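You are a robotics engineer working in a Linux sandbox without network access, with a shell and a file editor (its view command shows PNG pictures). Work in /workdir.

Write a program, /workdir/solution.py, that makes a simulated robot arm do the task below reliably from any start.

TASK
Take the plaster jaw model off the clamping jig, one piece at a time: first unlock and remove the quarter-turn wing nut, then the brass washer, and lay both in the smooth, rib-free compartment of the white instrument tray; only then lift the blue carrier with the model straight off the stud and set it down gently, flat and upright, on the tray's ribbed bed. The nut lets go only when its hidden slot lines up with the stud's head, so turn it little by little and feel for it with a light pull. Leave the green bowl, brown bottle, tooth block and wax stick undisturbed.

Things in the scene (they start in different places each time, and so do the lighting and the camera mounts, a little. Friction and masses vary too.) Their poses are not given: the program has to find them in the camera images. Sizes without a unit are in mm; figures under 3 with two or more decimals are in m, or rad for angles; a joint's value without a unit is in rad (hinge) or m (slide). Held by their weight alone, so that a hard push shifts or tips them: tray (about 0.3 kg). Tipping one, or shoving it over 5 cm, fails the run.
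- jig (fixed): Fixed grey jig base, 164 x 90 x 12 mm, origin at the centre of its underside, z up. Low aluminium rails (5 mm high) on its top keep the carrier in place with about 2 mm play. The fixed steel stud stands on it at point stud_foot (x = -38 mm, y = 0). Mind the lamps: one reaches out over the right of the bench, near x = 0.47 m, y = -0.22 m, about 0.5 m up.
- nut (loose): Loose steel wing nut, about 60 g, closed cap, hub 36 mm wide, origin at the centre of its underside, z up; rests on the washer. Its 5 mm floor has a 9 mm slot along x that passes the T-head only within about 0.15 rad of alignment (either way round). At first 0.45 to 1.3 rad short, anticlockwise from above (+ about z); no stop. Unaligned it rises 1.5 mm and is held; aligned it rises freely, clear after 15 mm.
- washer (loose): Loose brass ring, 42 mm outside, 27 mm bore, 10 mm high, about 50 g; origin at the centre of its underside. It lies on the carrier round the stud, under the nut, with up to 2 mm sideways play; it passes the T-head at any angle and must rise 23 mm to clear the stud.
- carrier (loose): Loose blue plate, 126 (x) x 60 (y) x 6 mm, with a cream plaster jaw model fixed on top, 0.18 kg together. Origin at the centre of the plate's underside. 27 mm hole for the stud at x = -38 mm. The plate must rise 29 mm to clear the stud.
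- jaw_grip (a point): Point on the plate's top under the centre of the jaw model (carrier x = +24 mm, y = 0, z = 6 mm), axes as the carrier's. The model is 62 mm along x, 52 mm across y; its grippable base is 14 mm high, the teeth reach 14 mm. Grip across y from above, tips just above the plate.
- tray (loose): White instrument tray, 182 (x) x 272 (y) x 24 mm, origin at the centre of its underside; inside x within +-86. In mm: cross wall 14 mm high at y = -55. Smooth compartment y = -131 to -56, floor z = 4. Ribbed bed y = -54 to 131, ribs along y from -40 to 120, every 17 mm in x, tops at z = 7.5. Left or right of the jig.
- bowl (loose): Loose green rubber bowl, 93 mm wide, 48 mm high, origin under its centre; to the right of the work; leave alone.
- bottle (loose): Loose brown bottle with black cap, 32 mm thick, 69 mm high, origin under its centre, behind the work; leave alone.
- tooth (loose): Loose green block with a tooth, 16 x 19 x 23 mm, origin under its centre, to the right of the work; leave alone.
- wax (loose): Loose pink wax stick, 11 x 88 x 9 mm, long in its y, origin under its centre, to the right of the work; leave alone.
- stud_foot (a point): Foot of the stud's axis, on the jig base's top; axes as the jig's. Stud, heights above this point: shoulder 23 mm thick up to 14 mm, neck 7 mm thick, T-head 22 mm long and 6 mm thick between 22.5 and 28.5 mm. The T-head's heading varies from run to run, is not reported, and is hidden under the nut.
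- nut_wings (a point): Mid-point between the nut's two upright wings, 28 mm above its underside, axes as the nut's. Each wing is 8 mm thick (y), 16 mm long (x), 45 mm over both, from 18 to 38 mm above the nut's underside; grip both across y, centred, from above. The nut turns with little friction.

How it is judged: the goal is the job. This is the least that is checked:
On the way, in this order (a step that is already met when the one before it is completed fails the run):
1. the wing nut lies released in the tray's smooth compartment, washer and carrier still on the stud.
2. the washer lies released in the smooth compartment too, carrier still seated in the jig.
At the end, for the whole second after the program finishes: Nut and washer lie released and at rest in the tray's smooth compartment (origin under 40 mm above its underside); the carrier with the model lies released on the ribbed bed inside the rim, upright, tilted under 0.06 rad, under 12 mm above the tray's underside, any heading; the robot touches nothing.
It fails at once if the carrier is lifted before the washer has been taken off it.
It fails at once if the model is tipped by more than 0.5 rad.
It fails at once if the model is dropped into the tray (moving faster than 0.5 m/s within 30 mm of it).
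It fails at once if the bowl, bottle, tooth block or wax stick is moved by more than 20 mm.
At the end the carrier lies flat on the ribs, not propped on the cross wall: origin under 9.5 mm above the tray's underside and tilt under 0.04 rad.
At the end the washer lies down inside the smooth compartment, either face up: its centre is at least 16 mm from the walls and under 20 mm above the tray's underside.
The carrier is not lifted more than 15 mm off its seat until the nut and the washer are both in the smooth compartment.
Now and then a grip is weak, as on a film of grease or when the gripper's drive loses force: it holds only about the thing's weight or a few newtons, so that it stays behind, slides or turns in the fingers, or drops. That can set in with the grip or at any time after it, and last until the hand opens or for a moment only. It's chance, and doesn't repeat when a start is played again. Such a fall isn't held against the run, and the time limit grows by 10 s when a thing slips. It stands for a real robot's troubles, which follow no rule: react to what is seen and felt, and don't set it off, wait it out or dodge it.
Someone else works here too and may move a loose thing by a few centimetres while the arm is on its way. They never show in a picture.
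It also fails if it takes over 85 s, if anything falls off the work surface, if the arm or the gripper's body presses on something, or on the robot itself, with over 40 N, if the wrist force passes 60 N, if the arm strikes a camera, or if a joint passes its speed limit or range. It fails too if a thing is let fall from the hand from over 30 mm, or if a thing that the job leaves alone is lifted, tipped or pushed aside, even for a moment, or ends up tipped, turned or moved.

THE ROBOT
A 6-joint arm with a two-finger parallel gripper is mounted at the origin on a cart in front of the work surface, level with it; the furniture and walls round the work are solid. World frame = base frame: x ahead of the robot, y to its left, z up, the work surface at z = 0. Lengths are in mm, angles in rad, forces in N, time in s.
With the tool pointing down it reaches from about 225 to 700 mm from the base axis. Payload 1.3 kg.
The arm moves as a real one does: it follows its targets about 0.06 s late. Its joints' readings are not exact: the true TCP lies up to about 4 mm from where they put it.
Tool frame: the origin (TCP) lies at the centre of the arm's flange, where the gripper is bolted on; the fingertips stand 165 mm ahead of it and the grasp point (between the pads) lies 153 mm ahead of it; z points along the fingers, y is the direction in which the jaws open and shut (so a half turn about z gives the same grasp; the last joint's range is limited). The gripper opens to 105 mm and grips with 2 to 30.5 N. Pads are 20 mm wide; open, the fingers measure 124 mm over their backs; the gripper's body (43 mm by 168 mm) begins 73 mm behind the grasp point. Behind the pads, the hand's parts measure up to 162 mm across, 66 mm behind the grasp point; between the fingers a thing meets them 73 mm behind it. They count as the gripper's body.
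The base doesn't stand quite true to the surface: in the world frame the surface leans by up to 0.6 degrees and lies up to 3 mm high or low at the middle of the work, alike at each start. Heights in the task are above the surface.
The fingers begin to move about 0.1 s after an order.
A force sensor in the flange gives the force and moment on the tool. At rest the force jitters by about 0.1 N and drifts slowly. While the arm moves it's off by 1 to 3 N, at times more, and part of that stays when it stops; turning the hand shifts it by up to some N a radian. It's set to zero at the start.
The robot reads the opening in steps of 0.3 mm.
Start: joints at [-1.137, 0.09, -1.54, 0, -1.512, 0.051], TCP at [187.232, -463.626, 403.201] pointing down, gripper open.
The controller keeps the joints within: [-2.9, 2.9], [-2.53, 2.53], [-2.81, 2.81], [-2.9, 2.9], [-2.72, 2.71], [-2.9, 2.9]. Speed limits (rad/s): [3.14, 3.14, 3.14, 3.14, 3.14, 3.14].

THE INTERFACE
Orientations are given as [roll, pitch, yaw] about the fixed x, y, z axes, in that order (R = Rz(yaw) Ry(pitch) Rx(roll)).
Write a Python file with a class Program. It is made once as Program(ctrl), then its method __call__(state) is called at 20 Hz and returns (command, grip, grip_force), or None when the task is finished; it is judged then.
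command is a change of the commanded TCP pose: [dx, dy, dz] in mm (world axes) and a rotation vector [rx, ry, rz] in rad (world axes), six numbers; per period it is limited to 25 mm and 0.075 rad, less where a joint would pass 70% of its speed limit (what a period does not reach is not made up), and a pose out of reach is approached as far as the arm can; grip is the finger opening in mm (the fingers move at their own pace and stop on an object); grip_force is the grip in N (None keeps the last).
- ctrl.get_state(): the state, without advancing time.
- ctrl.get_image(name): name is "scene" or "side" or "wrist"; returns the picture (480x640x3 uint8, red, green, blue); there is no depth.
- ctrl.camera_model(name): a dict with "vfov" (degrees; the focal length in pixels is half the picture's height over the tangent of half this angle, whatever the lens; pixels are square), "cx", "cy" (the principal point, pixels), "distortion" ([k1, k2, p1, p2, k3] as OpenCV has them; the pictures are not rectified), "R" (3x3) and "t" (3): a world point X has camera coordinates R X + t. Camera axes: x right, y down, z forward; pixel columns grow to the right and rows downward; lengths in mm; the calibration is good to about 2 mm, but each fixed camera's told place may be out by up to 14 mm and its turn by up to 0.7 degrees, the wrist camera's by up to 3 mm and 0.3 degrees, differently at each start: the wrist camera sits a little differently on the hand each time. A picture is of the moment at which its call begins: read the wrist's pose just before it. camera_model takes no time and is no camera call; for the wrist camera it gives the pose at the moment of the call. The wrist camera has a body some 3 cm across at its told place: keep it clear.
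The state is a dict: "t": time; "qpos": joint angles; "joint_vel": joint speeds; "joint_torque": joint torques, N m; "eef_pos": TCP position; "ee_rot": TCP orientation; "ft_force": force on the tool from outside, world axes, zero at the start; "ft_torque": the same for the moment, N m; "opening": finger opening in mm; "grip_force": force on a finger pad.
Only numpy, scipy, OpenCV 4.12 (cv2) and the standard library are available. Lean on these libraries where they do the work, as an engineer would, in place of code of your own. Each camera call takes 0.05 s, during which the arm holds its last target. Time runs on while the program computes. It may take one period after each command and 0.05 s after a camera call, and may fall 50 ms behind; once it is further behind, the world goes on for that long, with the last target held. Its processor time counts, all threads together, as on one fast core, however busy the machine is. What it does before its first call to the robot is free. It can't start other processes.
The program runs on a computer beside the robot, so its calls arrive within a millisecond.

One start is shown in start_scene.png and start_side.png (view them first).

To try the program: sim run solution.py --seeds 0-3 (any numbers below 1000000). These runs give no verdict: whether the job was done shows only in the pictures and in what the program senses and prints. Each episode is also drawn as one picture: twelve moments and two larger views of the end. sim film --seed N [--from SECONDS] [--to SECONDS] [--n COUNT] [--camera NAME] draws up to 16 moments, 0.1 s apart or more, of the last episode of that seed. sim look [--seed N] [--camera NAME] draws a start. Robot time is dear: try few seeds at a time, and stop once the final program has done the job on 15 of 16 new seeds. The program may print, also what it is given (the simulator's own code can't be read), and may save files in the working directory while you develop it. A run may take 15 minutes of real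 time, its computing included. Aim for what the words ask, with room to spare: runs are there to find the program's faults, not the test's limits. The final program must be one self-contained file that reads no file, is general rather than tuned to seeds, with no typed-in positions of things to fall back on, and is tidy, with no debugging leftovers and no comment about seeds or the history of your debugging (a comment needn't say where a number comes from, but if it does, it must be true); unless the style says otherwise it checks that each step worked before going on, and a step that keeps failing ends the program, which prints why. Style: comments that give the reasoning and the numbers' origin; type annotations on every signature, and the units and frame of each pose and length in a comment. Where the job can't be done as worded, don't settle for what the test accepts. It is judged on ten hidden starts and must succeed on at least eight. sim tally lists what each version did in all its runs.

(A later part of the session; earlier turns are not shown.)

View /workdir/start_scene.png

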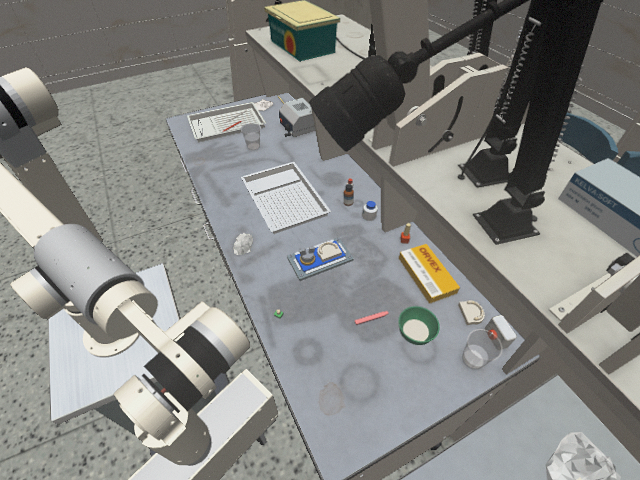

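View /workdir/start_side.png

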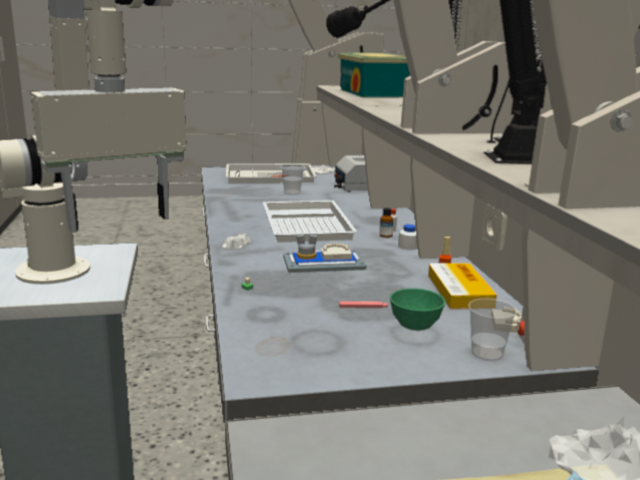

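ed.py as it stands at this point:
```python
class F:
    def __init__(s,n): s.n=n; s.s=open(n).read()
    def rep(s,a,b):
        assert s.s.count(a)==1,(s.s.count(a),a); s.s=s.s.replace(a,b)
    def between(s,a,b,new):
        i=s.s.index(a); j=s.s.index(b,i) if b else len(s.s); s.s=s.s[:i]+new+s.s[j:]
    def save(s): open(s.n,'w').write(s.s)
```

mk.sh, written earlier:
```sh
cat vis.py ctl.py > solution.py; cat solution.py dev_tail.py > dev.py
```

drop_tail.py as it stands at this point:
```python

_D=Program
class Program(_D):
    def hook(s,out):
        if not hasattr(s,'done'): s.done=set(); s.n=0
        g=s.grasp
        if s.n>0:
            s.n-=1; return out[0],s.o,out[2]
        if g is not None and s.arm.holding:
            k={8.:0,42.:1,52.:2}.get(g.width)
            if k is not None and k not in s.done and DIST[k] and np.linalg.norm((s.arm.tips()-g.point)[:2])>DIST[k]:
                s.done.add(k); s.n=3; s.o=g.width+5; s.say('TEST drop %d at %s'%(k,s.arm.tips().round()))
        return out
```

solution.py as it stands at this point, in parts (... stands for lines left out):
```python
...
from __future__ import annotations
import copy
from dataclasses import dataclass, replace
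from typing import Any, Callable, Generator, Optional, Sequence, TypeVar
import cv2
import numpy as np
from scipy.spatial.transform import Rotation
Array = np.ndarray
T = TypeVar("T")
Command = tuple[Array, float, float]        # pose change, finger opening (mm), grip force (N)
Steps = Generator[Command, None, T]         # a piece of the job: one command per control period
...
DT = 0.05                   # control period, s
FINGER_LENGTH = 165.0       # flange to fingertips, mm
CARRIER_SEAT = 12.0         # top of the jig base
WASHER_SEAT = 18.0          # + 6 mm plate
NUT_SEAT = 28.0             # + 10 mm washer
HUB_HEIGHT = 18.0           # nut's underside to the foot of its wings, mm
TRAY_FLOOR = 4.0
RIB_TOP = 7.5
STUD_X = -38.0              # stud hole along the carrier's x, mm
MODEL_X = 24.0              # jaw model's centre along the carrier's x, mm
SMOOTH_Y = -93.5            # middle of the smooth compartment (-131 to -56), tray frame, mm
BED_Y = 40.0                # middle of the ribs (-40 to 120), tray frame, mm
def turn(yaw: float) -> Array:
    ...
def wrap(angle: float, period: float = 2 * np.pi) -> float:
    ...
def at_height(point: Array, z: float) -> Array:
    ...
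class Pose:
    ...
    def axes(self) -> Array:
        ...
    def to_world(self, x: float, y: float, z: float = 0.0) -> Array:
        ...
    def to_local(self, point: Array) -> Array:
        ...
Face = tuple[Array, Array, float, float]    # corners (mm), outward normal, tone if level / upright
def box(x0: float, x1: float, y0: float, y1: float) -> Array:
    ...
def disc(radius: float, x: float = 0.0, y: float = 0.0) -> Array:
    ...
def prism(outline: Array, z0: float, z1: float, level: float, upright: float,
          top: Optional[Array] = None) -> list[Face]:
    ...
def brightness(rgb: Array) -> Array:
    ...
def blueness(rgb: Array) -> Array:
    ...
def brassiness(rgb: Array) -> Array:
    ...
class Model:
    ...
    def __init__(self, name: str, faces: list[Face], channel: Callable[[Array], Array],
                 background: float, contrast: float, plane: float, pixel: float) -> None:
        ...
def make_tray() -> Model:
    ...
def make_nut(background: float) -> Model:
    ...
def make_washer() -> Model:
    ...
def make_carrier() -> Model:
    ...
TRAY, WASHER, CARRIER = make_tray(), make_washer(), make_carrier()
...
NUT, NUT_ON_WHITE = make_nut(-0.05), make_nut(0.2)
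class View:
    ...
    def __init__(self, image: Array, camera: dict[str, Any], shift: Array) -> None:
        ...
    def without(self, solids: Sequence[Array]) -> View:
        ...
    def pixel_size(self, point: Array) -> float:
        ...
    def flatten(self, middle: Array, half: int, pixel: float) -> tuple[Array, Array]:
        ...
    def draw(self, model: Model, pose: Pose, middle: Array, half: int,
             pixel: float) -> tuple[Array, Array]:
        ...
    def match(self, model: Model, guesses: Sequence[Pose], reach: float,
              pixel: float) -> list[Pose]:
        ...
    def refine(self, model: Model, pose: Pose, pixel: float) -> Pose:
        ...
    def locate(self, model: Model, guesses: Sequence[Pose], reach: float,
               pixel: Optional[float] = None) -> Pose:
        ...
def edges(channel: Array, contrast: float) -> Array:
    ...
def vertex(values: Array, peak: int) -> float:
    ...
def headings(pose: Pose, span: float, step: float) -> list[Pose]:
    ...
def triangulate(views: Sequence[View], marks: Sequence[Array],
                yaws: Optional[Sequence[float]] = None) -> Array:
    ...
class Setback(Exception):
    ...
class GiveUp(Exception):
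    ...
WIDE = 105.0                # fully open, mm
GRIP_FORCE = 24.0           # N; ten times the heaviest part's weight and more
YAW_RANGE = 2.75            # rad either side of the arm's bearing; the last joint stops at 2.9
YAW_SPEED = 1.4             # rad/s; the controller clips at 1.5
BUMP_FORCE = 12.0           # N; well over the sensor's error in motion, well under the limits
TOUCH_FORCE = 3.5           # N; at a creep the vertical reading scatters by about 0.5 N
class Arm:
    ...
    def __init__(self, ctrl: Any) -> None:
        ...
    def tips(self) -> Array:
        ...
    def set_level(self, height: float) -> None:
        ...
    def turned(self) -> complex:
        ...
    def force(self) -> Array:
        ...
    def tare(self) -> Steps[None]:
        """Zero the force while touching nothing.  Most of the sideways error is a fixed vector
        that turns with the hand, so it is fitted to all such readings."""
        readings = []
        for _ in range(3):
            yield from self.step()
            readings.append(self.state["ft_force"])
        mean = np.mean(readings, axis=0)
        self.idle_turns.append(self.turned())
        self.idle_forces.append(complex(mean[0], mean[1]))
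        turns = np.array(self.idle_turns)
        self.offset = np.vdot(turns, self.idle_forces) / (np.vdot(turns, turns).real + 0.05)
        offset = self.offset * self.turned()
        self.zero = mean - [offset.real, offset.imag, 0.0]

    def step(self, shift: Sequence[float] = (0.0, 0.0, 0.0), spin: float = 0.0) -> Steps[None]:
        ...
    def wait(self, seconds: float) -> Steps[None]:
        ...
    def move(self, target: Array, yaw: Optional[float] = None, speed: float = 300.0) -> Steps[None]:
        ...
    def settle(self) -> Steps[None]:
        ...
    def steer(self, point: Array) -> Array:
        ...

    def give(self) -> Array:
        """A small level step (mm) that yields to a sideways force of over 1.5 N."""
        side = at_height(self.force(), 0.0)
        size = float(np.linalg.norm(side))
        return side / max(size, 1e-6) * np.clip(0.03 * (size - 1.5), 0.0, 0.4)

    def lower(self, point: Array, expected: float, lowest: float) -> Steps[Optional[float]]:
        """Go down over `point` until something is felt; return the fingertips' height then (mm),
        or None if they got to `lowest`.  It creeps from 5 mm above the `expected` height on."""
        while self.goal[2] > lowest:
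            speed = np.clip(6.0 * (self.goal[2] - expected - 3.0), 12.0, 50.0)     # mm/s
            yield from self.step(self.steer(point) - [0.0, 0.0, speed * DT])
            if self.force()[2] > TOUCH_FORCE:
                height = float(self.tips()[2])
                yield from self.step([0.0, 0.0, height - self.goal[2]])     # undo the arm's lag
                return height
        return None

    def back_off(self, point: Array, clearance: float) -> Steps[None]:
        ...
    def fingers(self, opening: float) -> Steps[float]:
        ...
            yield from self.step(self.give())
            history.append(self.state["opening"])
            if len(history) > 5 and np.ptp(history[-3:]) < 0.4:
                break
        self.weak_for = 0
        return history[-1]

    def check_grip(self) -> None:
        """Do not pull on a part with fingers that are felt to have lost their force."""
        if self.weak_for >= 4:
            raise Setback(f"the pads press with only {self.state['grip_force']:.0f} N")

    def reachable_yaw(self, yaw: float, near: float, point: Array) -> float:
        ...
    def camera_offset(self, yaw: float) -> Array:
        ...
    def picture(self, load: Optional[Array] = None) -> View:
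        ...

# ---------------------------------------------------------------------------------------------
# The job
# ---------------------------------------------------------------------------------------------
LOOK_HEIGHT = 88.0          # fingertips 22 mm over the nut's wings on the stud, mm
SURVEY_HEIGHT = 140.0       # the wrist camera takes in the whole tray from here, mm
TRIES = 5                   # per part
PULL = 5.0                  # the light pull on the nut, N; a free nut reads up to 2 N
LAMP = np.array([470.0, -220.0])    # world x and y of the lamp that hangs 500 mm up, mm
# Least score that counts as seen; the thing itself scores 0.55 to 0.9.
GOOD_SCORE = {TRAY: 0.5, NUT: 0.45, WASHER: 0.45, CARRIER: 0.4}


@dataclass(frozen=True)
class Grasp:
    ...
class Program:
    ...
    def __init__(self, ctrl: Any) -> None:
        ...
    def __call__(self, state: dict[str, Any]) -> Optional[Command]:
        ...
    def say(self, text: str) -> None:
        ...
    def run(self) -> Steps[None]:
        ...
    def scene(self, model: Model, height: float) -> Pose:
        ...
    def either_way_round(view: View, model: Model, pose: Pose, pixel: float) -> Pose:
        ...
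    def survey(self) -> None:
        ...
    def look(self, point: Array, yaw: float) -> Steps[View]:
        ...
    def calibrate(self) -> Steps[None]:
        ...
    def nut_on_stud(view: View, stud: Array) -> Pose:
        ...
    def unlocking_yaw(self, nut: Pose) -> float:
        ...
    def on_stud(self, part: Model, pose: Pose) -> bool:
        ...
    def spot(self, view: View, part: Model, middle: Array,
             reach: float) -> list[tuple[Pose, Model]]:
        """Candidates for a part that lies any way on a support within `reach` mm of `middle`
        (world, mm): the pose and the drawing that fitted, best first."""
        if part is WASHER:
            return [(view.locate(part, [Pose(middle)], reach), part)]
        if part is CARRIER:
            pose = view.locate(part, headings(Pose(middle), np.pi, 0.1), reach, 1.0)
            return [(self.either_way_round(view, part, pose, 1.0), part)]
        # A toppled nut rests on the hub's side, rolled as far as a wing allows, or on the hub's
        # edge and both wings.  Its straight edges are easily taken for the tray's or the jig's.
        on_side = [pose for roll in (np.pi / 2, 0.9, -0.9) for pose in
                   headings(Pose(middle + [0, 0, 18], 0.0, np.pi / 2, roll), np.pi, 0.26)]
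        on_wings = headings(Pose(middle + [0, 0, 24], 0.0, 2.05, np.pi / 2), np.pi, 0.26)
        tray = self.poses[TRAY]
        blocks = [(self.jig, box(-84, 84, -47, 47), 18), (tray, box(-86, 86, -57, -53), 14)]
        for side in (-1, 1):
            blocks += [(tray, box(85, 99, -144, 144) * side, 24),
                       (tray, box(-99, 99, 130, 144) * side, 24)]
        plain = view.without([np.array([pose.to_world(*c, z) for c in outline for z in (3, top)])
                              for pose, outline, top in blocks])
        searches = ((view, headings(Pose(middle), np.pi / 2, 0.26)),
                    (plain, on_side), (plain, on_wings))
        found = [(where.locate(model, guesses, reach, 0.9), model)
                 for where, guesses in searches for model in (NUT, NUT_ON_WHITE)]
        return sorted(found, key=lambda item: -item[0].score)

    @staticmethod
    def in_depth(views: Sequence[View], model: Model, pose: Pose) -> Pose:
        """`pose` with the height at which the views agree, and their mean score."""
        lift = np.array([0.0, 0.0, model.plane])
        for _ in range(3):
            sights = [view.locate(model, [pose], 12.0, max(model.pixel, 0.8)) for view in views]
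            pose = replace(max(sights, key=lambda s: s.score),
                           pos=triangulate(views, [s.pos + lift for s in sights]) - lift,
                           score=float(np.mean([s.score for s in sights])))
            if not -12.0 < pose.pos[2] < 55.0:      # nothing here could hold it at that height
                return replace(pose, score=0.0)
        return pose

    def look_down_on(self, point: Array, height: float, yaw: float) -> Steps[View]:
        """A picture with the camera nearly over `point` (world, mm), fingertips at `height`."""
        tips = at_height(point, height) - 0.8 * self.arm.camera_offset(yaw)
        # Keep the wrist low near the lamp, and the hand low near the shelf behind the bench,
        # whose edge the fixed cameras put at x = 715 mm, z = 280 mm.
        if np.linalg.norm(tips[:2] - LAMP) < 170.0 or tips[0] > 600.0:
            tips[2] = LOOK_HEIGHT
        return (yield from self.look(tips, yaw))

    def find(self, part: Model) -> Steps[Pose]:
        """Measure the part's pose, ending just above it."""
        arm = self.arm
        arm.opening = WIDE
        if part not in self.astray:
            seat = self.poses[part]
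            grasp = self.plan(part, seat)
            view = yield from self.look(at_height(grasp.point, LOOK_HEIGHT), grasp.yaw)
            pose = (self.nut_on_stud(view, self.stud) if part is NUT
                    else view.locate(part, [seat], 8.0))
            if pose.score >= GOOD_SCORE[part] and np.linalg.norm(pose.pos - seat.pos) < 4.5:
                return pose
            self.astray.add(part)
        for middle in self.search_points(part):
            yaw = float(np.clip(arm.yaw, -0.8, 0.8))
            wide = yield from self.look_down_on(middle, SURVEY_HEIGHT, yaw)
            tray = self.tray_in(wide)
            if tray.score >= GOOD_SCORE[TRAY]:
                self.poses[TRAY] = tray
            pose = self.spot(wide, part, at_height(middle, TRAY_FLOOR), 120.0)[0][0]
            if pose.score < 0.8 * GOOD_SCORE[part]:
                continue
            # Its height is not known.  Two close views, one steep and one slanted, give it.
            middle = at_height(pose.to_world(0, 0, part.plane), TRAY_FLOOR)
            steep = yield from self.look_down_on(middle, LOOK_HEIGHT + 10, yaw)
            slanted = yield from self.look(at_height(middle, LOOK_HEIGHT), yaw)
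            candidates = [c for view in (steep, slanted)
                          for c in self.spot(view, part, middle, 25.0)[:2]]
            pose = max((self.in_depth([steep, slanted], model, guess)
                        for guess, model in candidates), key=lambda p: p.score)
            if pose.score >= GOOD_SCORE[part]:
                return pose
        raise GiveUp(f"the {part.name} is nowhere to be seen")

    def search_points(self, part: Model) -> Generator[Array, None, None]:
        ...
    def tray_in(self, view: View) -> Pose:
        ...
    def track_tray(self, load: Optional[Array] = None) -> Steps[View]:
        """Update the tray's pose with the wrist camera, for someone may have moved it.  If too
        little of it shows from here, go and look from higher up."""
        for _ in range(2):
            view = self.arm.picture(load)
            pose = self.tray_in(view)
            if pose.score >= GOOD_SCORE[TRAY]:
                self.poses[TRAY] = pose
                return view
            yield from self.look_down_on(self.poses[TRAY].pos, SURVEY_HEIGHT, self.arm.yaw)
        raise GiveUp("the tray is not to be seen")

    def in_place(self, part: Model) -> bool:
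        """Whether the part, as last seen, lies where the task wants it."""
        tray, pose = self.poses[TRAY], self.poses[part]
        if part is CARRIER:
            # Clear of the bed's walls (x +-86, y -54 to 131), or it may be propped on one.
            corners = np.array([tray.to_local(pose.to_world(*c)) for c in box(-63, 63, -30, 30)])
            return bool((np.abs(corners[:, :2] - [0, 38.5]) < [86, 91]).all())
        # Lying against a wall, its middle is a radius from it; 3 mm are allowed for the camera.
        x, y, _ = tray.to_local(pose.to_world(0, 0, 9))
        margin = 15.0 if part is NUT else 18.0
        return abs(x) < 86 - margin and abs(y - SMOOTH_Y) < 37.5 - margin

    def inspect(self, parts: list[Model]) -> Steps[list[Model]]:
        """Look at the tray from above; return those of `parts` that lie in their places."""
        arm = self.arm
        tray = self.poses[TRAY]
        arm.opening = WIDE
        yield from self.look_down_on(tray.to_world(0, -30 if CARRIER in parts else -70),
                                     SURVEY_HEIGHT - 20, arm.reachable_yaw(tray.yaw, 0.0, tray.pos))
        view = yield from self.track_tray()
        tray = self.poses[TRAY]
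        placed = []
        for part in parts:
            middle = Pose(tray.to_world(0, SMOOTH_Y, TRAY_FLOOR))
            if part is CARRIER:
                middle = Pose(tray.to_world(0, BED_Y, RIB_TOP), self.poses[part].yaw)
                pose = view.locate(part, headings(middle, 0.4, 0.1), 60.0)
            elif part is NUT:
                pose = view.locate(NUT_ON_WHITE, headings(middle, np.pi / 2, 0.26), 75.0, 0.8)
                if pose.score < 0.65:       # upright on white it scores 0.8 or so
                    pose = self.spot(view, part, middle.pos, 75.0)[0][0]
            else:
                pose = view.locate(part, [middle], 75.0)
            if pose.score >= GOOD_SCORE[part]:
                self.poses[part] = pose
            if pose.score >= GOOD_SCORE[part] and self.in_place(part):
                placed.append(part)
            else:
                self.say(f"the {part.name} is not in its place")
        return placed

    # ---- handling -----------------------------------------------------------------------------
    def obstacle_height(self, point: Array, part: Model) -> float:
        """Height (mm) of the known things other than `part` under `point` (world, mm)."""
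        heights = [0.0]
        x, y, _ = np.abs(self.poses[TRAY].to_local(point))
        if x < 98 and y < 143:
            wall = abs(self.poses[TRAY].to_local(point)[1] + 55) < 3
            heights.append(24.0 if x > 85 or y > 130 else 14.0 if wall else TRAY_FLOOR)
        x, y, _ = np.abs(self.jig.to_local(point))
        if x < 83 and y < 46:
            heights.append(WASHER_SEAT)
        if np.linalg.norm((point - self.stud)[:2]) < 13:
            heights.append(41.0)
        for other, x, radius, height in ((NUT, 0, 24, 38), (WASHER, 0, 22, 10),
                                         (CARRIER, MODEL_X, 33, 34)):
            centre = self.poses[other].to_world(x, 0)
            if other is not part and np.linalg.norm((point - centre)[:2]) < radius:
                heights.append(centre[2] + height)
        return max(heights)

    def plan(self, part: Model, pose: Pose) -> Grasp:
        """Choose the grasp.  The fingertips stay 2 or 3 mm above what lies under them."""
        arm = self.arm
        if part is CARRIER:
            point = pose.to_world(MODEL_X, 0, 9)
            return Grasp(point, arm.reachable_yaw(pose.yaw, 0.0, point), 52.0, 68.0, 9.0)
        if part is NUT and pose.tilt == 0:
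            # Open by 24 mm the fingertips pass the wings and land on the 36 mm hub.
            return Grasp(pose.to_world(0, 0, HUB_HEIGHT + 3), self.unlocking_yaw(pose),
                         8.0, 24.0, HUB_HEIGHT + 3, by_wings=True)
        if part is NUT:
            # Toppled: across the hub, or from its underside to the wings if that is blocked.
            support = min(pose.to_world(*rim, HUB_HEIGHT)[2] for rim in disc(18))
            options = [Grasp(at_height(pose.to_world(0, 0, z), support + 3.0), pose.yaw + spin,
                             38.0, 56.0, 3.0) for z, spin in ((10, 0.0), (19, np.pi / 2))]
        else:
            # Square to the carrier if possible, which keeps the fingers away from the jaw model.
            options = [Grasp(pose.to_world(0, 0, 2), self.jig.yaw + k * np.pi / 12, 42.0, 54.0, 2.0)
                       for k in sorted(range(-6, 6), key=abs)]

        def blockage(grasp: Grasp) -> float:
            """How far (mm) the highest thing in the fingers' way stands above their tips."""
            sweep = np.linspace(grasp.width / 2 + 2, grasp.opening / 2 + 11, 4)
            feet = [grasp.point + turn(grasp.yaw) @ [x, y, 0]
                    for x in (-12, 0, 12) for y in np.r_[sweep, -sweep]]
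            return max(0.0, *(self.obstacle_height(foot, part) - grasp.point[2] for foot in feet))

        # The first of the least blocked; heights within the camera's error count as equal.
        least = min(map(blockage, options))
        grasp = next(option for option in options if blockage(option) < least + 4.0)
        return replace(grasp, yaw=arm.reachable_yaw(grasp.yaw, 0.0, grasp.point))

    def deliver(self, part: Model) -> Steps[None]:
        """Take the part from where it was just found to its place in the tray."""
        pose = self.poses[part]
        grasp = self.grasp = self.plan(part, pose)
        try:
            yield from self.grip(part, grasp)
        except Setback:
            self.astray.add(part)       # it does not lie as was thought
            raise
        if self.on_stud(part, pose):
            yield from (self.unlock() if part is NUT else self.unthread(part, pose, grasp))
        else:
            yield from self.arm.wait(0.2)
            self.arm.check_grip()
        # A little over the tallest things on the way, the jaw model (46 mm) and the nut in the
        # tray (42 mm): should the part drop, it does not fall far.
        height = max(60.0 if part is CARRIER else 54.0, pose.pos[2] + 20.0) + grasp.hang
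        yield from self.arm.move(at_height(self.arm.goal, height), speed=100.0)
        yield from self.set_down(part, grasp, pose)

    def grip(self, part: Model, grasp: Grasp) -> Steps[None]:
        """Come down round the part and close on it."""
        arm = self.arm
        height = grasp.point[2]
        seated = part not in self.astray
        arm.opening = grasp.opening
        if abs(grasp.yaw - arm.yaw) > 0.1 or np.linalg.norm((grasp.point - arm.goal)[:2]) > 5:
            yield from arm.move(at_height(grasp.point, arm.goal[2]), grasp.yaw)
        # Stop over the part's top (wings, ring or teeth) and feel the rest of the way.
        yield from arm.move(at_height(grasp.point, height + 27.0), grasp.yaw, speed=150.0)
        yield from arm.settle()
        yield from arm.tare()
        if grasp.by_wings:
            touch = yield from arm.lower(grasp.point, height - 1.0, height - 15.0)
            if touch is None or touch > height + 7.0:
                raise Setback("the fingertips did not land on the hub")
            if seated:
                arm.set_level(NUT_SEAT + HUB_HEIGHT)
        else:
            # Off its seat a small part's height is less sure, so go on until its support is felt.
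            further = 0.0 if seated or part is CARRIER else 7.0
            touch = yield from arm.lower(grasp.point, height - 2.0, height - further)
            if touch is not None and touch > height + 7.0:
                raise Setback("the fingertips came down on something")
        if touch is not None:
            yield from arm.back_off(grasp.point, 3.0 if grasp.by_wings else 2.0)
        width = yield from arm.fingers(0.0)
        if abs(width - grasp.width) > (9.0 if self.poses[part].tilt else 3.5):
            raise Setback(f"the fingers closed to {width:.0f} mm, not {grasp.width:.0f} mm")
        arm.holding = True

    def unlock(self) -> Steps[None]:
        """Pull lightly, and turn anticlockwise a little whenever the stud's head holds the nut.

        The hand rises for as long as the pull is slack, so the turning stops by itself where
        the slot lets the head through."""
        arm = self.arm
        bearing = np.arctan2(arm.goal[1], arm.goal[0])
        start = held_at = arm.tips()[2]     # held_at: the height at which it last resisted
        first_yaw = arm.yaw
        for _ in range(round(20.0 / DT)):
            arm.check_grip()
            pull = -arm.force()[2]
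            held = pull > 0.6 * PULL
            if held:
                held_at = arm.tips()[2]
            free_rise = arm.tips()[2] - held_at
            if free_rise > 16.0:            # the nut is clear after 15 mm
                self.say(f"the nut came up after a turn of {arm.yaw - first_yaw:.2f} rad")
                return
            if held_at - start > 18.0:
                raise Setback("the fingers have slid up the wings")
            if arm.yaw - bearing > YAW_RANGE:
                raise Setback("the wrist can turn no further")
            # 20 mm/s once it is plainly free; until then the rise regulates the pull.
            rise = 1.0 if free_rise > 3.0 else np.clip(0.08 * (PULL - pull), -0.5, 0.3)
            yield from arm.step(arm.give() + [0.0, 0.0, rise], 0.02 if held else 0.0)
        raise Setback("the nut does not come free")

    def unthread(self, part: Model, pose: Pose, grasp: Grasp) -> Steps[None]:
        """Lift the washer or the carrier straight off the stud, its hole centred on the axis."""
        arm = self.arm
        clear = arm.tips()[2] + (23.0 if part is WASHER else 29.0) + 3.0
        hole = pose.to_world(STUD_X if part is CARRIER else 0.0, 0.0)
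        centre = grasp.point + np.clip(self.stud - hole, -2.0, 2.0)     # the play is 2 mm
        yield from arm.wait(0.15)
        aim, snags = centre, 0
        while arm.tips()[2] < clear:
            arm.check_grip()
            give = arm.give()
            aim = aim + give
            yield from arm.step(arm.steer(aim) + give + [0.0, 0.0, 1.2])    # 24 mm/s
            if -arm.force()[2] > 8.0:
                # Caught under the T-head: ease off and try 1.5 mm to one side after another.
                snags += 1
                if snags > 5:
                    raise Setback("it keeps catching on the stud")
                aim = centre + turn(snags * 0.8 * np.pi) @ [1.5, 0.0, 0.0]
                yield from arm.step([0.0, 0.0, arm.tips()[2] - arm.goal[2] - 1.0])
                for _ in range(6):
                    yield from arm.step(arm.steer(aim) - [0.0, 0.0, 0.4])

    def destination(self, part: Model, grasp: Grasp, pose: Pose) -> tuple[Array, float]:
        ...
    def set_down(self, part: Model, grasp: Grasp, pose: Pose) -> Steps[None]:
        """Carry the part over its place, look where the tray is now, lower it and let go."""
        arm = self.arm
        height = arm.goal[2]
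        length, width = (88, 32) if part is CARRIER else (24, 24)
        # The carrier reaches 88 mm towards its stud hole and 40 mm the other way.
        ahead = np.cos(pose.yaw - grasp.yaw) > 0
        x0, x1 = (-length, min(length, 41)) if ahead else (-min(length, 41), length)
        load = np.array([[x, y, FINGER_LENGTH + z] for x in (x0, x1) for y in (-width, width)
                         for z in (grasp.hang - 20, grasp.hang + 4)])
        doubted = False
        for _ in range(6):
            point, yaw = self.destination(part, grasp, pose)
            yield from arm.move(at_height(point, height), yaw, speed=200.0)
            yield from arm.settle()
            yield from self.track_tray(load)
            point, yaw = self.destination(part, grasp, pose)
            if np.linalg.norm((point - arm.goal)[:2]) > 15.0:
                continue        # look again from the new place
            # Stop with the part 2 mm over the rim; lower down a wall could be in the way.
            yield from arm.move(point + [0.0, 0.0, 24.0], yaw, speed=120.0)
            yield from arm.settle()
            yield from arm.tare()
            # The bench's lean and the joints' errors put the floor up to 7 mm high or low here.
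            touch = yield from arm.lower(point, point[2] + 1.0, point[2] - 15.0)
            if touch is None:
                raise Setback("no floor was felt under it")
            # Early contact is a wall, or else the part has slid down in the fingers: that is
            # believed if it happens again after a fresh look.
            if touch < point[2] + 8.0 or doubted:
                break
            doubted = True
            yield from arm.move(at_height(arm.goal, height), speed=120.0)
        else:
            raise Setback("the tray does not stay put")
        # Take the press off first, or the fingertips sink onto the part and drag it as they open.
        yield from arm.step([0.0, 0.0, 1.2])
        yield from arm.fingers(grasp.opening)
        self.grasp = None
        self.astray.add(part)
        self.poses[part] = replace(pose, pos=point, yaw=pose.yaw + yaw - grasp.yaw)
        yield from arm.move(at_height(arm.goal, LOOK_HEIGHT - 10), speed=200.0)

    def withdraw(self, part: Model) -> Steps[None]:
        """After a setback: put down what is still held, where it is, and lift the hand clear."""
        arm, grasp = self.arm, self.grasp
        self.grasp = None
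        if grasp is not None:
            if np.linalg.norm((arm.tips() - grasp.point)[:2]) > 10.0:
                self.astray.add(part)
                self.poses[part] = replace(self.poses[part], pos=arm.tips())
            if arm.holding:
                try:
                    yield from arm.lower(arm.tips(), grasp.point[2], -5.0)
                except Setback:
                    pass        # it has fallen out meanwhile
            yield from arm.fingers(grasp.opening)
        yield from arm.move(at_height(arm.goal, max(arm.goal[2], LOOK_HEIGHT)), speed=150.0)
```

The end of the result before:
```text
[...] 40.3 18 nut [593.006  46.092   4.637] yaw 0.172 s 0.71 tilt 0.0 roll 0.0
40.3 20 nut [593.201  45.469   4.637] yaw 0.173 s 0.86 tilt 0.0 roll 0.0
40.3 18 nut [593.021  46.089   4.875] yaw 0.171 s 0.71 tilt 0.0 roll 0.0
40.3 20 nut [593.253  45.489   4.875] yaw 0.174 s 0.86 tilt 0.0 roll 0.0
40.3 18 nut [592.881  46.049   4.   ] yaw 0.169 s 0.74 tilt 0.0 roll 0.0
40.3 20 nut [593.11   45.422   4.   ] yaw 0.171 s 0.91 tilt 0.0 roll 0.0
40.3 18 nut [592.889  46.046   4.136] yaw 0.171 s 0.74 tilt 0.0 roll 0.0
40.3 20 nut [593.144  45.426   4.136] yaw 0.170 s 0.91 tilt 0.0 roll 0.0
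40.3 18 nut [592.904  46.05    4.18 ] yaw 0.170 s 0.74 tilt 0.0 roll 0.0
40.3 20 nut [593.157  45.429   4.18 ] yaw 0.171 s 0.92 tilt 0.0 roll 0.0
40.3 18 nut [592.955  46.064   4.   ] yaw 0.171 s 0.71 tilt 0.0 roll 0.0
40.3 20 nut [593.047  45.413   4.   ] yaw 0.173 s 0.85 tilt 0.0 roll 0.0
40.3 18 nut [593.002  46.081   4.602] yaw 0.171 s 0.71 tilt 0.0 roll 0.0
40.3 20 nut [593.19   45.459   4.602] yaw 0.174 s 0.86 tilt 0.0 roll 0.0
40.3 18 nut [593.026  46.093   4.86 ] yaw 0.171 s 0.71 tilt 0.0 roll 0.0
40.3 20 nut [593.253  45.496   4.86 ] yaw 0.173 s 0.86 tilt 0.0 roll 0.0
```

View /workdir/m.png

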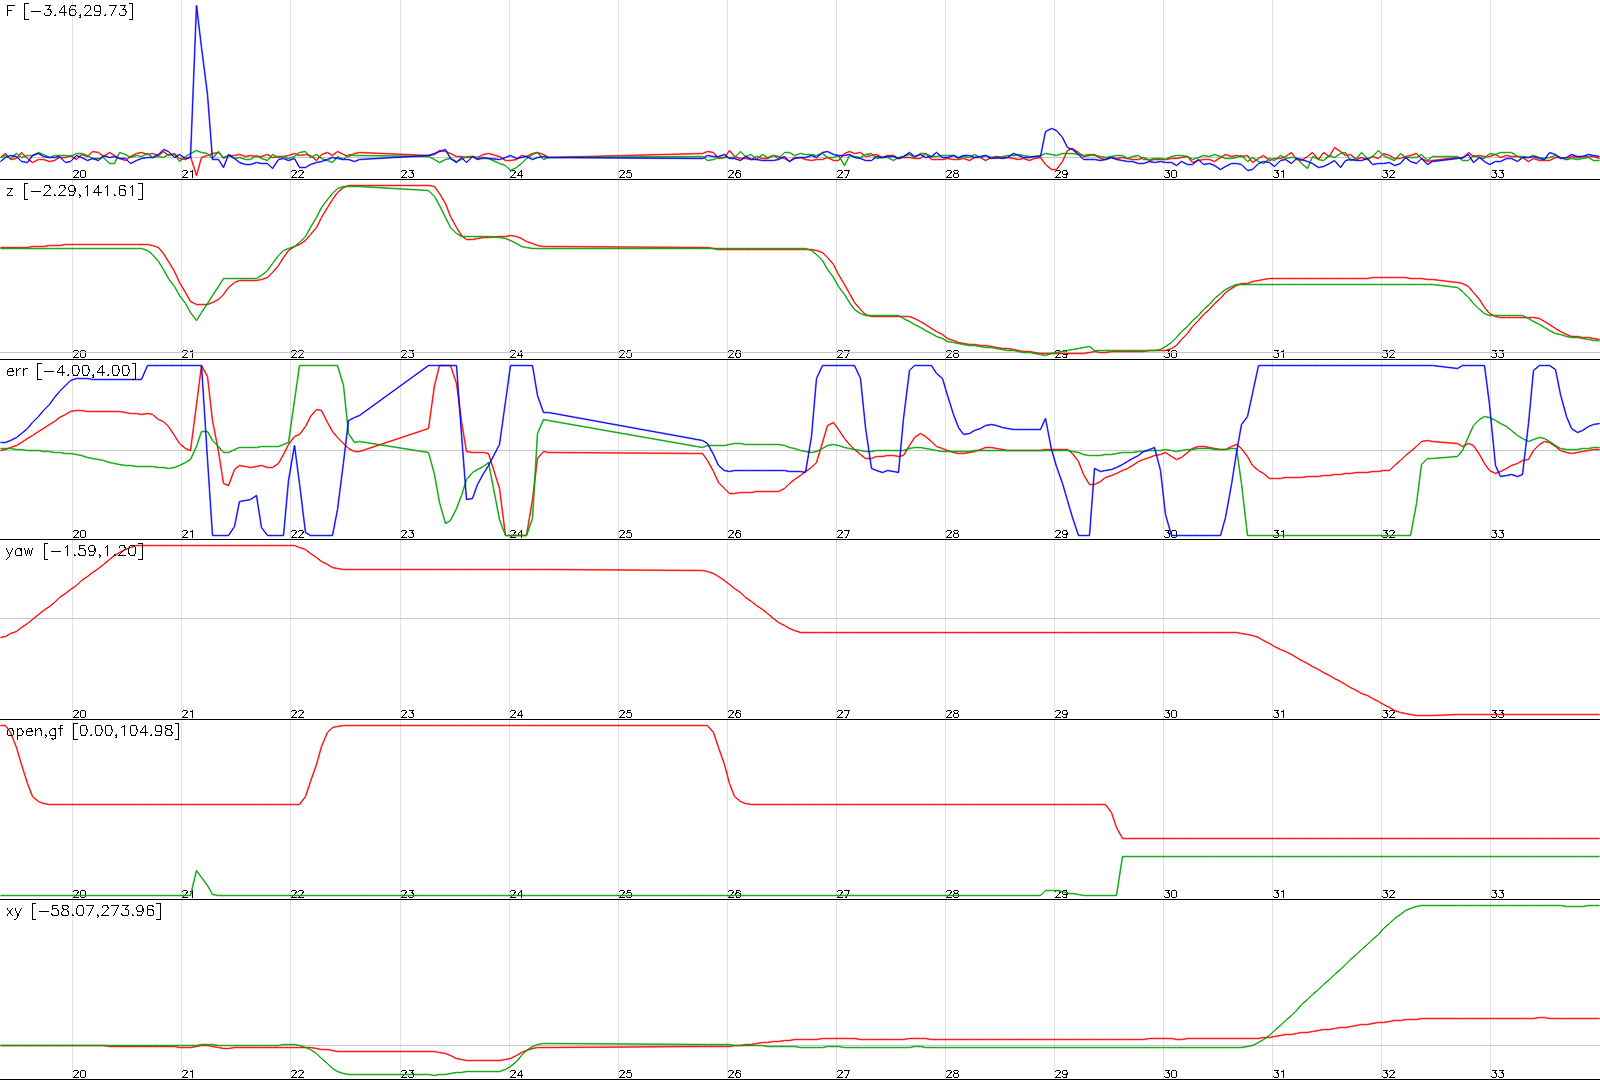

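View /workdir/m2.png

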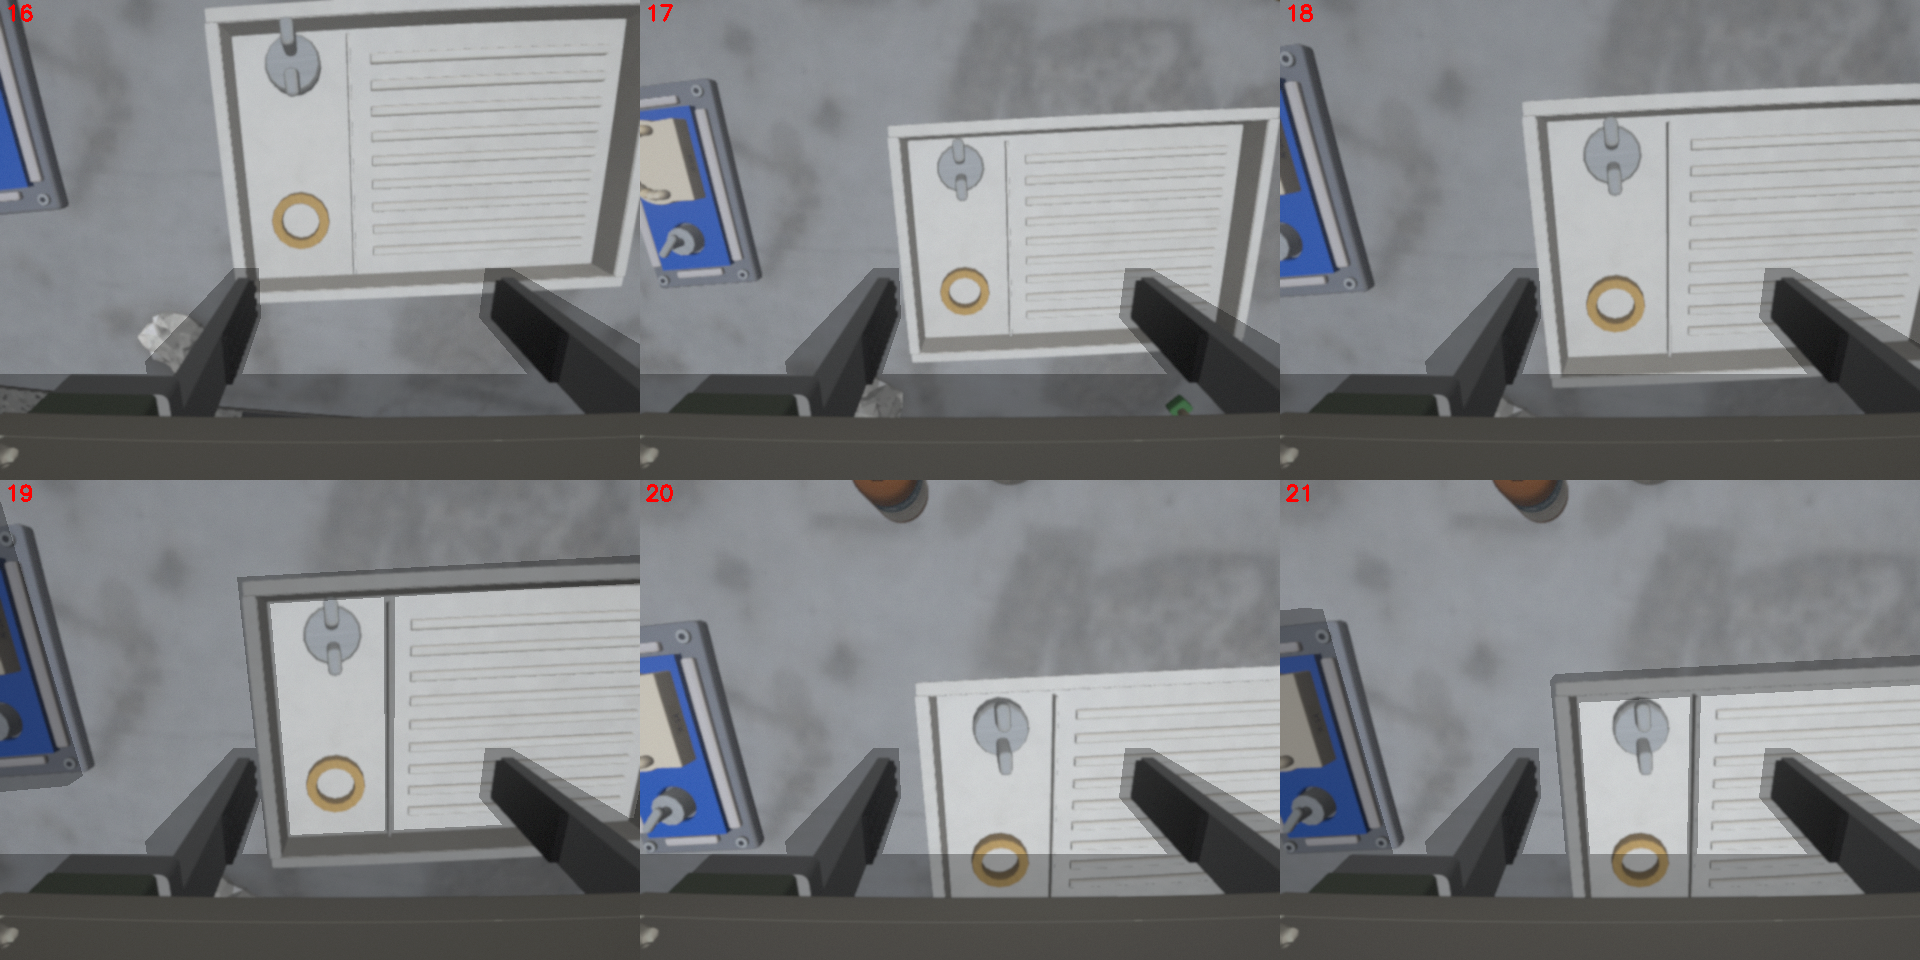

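```bash
cd /workdir; python3 - <<'E'
from ed import F
f=F('ctl.py')
# unlock
f.between("        first_yaw = arm.yaw\n","    def unthread(",'''        first_yaw = low_yaw = arm.yaw       # low_yaw: the yaw at which it began to come up
        for _ in range(round(20.0 / DT)):
            arm.check_grip()
            height, pull = arm.tips()[2], -arm.force()[2]
            # Once it is plainly free it rises at 20 mm/s, and the reading is that much less sure.
            free = height - held_at > 3.0
            held = pull > (1.4 if free else 0.65) * PULL
            if held:
                held_at = height
            if height - held_at > 16.0:     # the nut is clear after 15 mm
                self.say(f"the nut came up after a turn of {arm.yaw - first_yaw:.2f} rad")
                return
            # A locked nut rises 1.5 mm.  Well above that the head is in the slot, which leaves
            # 0.3 rad to turn at most; if the pull lasts, it is the fingers that have risen.
            if height - start < 6.0:
                low_yaw = arm.yaw
            if arm.yaw - low_yaw > 0.2:
                raise Setback("the fingers have slid up the wings")
            if arm.yaw - bearing > YAW_RANGE:
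                raise Setback("the wrist can turn no further")
            rise = 1.0 if free and not held else np.clip(0.08 * (PULL - pull), -0.5, 0.3)
            yield from arm.step(arm.give() + [0.0, 0.0, rise], 0.02 if held else 0.0)
        raise Setback("the nut does not come free")

''')
f.rep("a free nut reads up to 2 N","a free nut reads up to 3 N")
f.rep('''                self.poses[part] = replace(self.poses[part], pos=arm.tips())
''','''                self.poses[part] = replace(self.poses[part], pos=arm.tips())
            elif grasp.by_wings:
                self.poses[part] = replace(self.poses[part], yaw=arm.yaw)
''')
# attitudes
f.rep("for roll in (np.pi / 2, 0.9, -0.9)","for roll in (np.pi / 2, 0.9, -0.9, 0.0)")
f.rep("""# A toppled nut rests on the hub's side, rolled as far as a wing allows, or on the hub's
        # edge and both wings.  Its straight edges are easily taken for the tray's or the jig's.""","""# A toppled nut rests on the hub's side, at one roll or another, or on the hub's edge and
        # both wings.  Its straight edges are easily taken for the tray's or the jig's.""")
# look_down_on
f.rep('''    def look_down_on(self, point: Array, height: float, yaw: float) -> Steps[View]:
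        """A picture with the camera nearly over `point` (world, mm), fingertips at `height`."""
        tips = at_height(point, height) - 0.8 * self.arm.camera_offset(yaw)''','''    def look_down_on(self, point: Array, height: float, yaw: float,
                     steepness: float = 0.55) -> Steps[View]:
        """A picture of `point` (world, mm) with the fingertips at `height` (mm) and `yaw` (rad).
        A `steepness` of 0 puts the fingertips over the point and 1 the camera; by default it
        lies in the middle of what the hand leaves free."""
        tips = at_height(point, height) - steepness * self.arm.camera_offset(yaw)''')
f.rep("self.look_down_on(middle, LOOK_HEIGHT + 10, yaw)","self.look_down_on(middle, LOOK_HEIGHT + 10, yaw, steepness=0.85)")
f.rep('''            slanted = yield from self.look(at_height(middle, LOOK_HEIGHT), yaw)''','''            slanted = yield from self.look_down_on(middle, LOOK_HEIGHT, yaw, steepness=0.0)''')
f.rep("        for _ in range(3):\n            sights","        for _ in range(2):\n            sights")
# plan
f.between('''        if part is CARRIER:
            point = pose.to_world(MODEL_X, 0, 9)''',"        if part is NUT and pose.tilt","")
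f.rep('''        if part is NUT:
            # Toppled''','''        if part is CARRIER:
            # Across the model; along it only if the carrier has fallen next to a wall.
            options = [Grasp(pose.to_world(MODEL_X, y, 8.5), pose.yaw + spin, width, width + 14, 8.5)
                       for y, spin, width in ((0, 0.0, 52.0), (-4, np.pi / 2, 62.0))]
        elif part is NUT:
            # Toppled''')
f.rep("""        # Stop over the part's top (wings, ring or teeth) and feel the rest of the way.
        yield from arm.move(at_height(grasp.point, height + 27.0), grasp.yaw, speed=150.0)""","""        # Stop over the part's top (a toppled nut stands up to 45 mm) and feel the rest of the way.
        above = 48.0 if self.poses[part].tilt else 27.0
        yield from arm.move(at_height(grasp.point, height + above), grasp.yaw, speed=150.0)""")
f.rep("yield from arm.back_off(grasp.point, 3.0 if grasp.by_wings else 2.0)","yield from arm.back_off(grasp.point, 3.0)")
f.rep("max(60.0 if part is CARRIER else 54.0, pose.pos[2] + 20.0) + grasp.hang","max(56.0, pose.pos[2] + 20.0) + grasp.hang")
# destination
f.between('''        if part is CARRIER:
            yaw = arm.reachable_yaw(tray.yaw, grasp.yaw''',"    def withdraw(",'''        if part is CARRIER:
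            # The bed takes it lengthwise or crosswise, so the hand lines up with the tray.
            spot = tray.to_world(0, BED_Y, RIB_TOP)
            yaw = arm.reachable_yaw(tray.yaw, 0.0, spot)
        else:
            # One half of the compartment each: the half the other does not lie in, or else the
            # far one, which keeps the hand turned for the washer away from the shelf.
            other = tray.to_local(self.poses[WASHER if part is NUT else NUT].pos)
            if abs(other[1] - SMOOTH_Y) < 45 and abs(other[0]) < 90:
                x = -np.sign(other[0]) * np.clip(64.0 - abs(other[0]), 40.0, 47.0)
            else:
                x = -np.sign(tray.to_local(np.zeros(3))[0]) * 42.0
            spot = tray.to_world(x, SMOOTH_Y, TRAY_FLOOR)
            # Wide-open jaws fit only along the compartment; the camera then goes over the bed.
            heading = wrap(tray.yaw + (0.0 if grasp.by_wings else np.pi / 2))
            yaw = arm.reachable_yaw(heading, 0.0 if grasp.by_wings else heading, spot)
        middle = pose.to_world(0, 0, 19.0 if pose.tilt else 0.0)
        return spot + at_height(turn(yaw - grasp.yaw) @ (grasp.point - middle), grasp.hang), yaw

    def set_down(self, part: Model, grasp: Grasp, pose: Pose) -> Steps[None]:
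        """Carry the part over its place, look where the tray is now, lower it and let go."""
        arm = self.arm
        height = arm.goal[2]
        # The part's corners in the tool frame (mm), a tenth larger, to mask it in the pictures.
        corners = 1.1 * (part.corners @ pose.axes().T + pose.pos - grasp.point)
        load = corners @ turn(grasp.yaw) * [1, -1, -1] + [0.0, 0.0, FINGER_LENGTH]
        doubted = False
        for _ in range(6):
            point, yaw = self.destination(part, grasp, pose)
            yield from arm.move(at_height(point, height), yaw, speed=200.0)
            yield from arm.settle()
            yield from self.track_tray(load)
            point, yaw = self.destination(part, grasp, pose)
            if np.linalg.norm((point - arm.goal)[:2]) > 15.0:
                continue        # look again from the new place
            # Stop with the part just over the rim, and feel the rest of the way.
            yield from arm.move(point + [0.0, 0.0, 24.0], yaw, speed=120.0)
            yield from arm.settle()
            yield from arm.tare()
            # The bench's lean and the joints' errors put the floor up to 7 mm high or low here.
            # Contact before that is a wall, or else the part has slid or turned in the fingers:
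            # after a fresh look that is believed, and a firmer press turns it flat again.
            touch = yield from arm.lower(point, point[2] + 1.0, point[2] - 15.0,
                                         (2.5 if doubted else 1.0) * TOUCH_FORCE)
            if touch is None:
                raise Setback("no floor was felt under it")
            if touch < point[2] + 8.0 or doubted:
                break
            doubted = True
            yield from arm.move(at_height(arm.goal, height), speed=120.0)
        else:
            raise Setback("the tray does not stay put")
        yield from arm.let_go(grasp.opening)
        self.grasp = None
        self.astray.add(part)
        self.poses[part] = replace(pose, pos=point, yaw=pose.yaw + yaw - grasp.yaw)
        yield from arm.move(at_height(arm.goal, LOOK_HEIGHT - 10), speed=200.0)

''')
f.rep("            yield from arm.fingers(grasp.opening)\n","            yield from arm.let_go(grasp.opening)\n")
f.rep('''    def check_grip(''','''    def let_go(self, opening: float) -> Steps[None]:
        """Open to `opening` mm, taking the press off first: fingertips that open while they
        press on something drag it along."""
        self.holding = False
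        for _ in range(10):
            if self.force()[2] < 1.5:
                break
            yield from self.step([0.0, 0.0, 0.4])
        yield from self.fingers(opening)

    def check_grip(''')
f.rep('''    def lower(self, point: Array, expected: float, lowest: float) -> Steps[Optional[float]]:
        """Go down over `point` until something is felt; return the fingertips' height then (mm),
        or None if they got to `lowest`.  It creeps from 5 mm above the `expected` height on."""''','''    def lower(self, point: Array, expected: float, lowest: float,
              press: float = TOUCH_FORCE) -> Steps[Optional[float]]:
        """Go down over `point` (mm) until `press` N is felt; return the fingertips' height then
        (mm), or None if they got to `lowest`.  It creeps from 5 mm above `expected` on."""''')
f.rep("if self.force()[2] > TOUCH_FORCE:","if self.force()[2] > press:")
f.save()
E
sed -i 's/k={8.:0,42.:1,52.:2}/k={8.:0,42.:1,52.:2}/' drop_tail.py; sh mk.sh; . ./fn.sh; drop "(0,0,90)" 7; drop "(60,0,0)" 8;  drop "(100,100,230)" 11-12
```

```text
seed 7: ran (54.08 s, 2.27 s of it while the program computed)
  peaks (forces smoothed over 0.04 s; joint_speed as a share of its limit): {'wrist_N': 5.53, 'joint_speed': 0.54}
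  printed:
    [ 15.5 s] the nut came up after a turn of 1.08 rad
    [ 38.2 s] TEST drop 2 at [570. 170.  66.]
    [ 38.8 s] carrier: it slipped out of the fingers
    [ 52.3 s] done: nut, washer and carrier are in their places
    log 15318409 fix [ 0.6 -0.8 -0.2] level -2.3 stud [502.7 273.5]
    tray [553. -27.] -3.06 {'nut': ([-41.8, -93.7], 0.92), 'washer': ([41.7, -94.2], 0.82), 'carrier': ([1.5, 39.7], 0.87)}
seed 7 drawn, picture: /workdir/pics/film_17_7.png
1 run
seed 8: ran (42.56 s, 4.46 s of it while the program computed)
  peaks (forces smoothed over 0.04 s; joint_speed as a share of its limit): {'wrist_N': 5.99, 'joint_speed': 0.48}; upsets: ['tray was moved 16 mm at 15.2 s']
  printed:
    [ 14.3 s] the nut came up after a turn of 1.08 rad
    [ 14.9 s] TEST drop 0 at [525.  29.  80.]
    [ 15.3 s] nut: it slipped out of the fingers
    [ 24.3 s] nut: it slipped out of the fingers
    [ 41.2 s] stopping: the tray is not to be seen
    log 15391581 fix [ 1.7 -0.6  0.2] level 0.1 stud [504.3 -30.2]
    tray [571. 265.] 3.12 {'nut': ([-35.4, 48.2], 0.71), 'washer': ([61.6, 295.9], 0.0), 'carrier': ([24.1, 288.3], 0.66)}
seed 8 drawn, picture: /workdir/pics/film_18_8.png
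1 run
seed 11: ran (30.94 s, 6.64 s of it while the program computed)
  peaks (forces smoothed over 0.04 s; joint_speed as a share of its limit): {'wrist_N': 6.52, 'joint_speed': 0.44}
  printed:
    [ 13.5 s] the nut came up after a turn of 0.78 rad
    [ 14.4 s] TEST drop 0 at [518.  73.  81.]
    [ 14.8 s] nut: it slipped out of the fingers
    [ 28.4 s] stopping: the nut is nowhere to be seen
    log 15456287 fix [ 3.   1.2 -0.4] level 0.1 stud [497.6 -27.6]
    tray [532. 269.] 3.07 {'nut': ([-8.9, 119.3], 0.74), 'washer': ([14.3, 298.6], 0.0), 'carrier': ([-22.8, 306.5], 0.59)}
seed 12: ran (33.12 s, 4.32 s of it while the program computed)
  peaks (forces smoothed over 0.04 s; joint_speed as a share of its limit): {'wrist_N': 5.84, 'joint_speed': 0.44}
  printed:
    [ 14.3 s] the nut came up after a turn of 1.02 rad
    [ 15.4 s] TEST drop 0 at [546. 162.  82.]
    [ 15.8 s] nut: it slipped out of the fingers
    [ 31.8 s] stopping: the tray is not to be seen
    log 15456338 fix [ 0.1 -0.5 -0.6] level -2.1 stud [505.2 254.9]
    tray [540. -26.] 3.07 {'nut': ([-61.1, -154.8], 0.65), 'washer': ([53.7, -277.6], 0.0), 'carrier': ([15.8, -273.5], 0.63)}
seed 11 drawn, picture: /workdir/pics/film_20_11.png
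seed 12 drawn, picture: /workdir/pics/film_20_12.png
2 run
```

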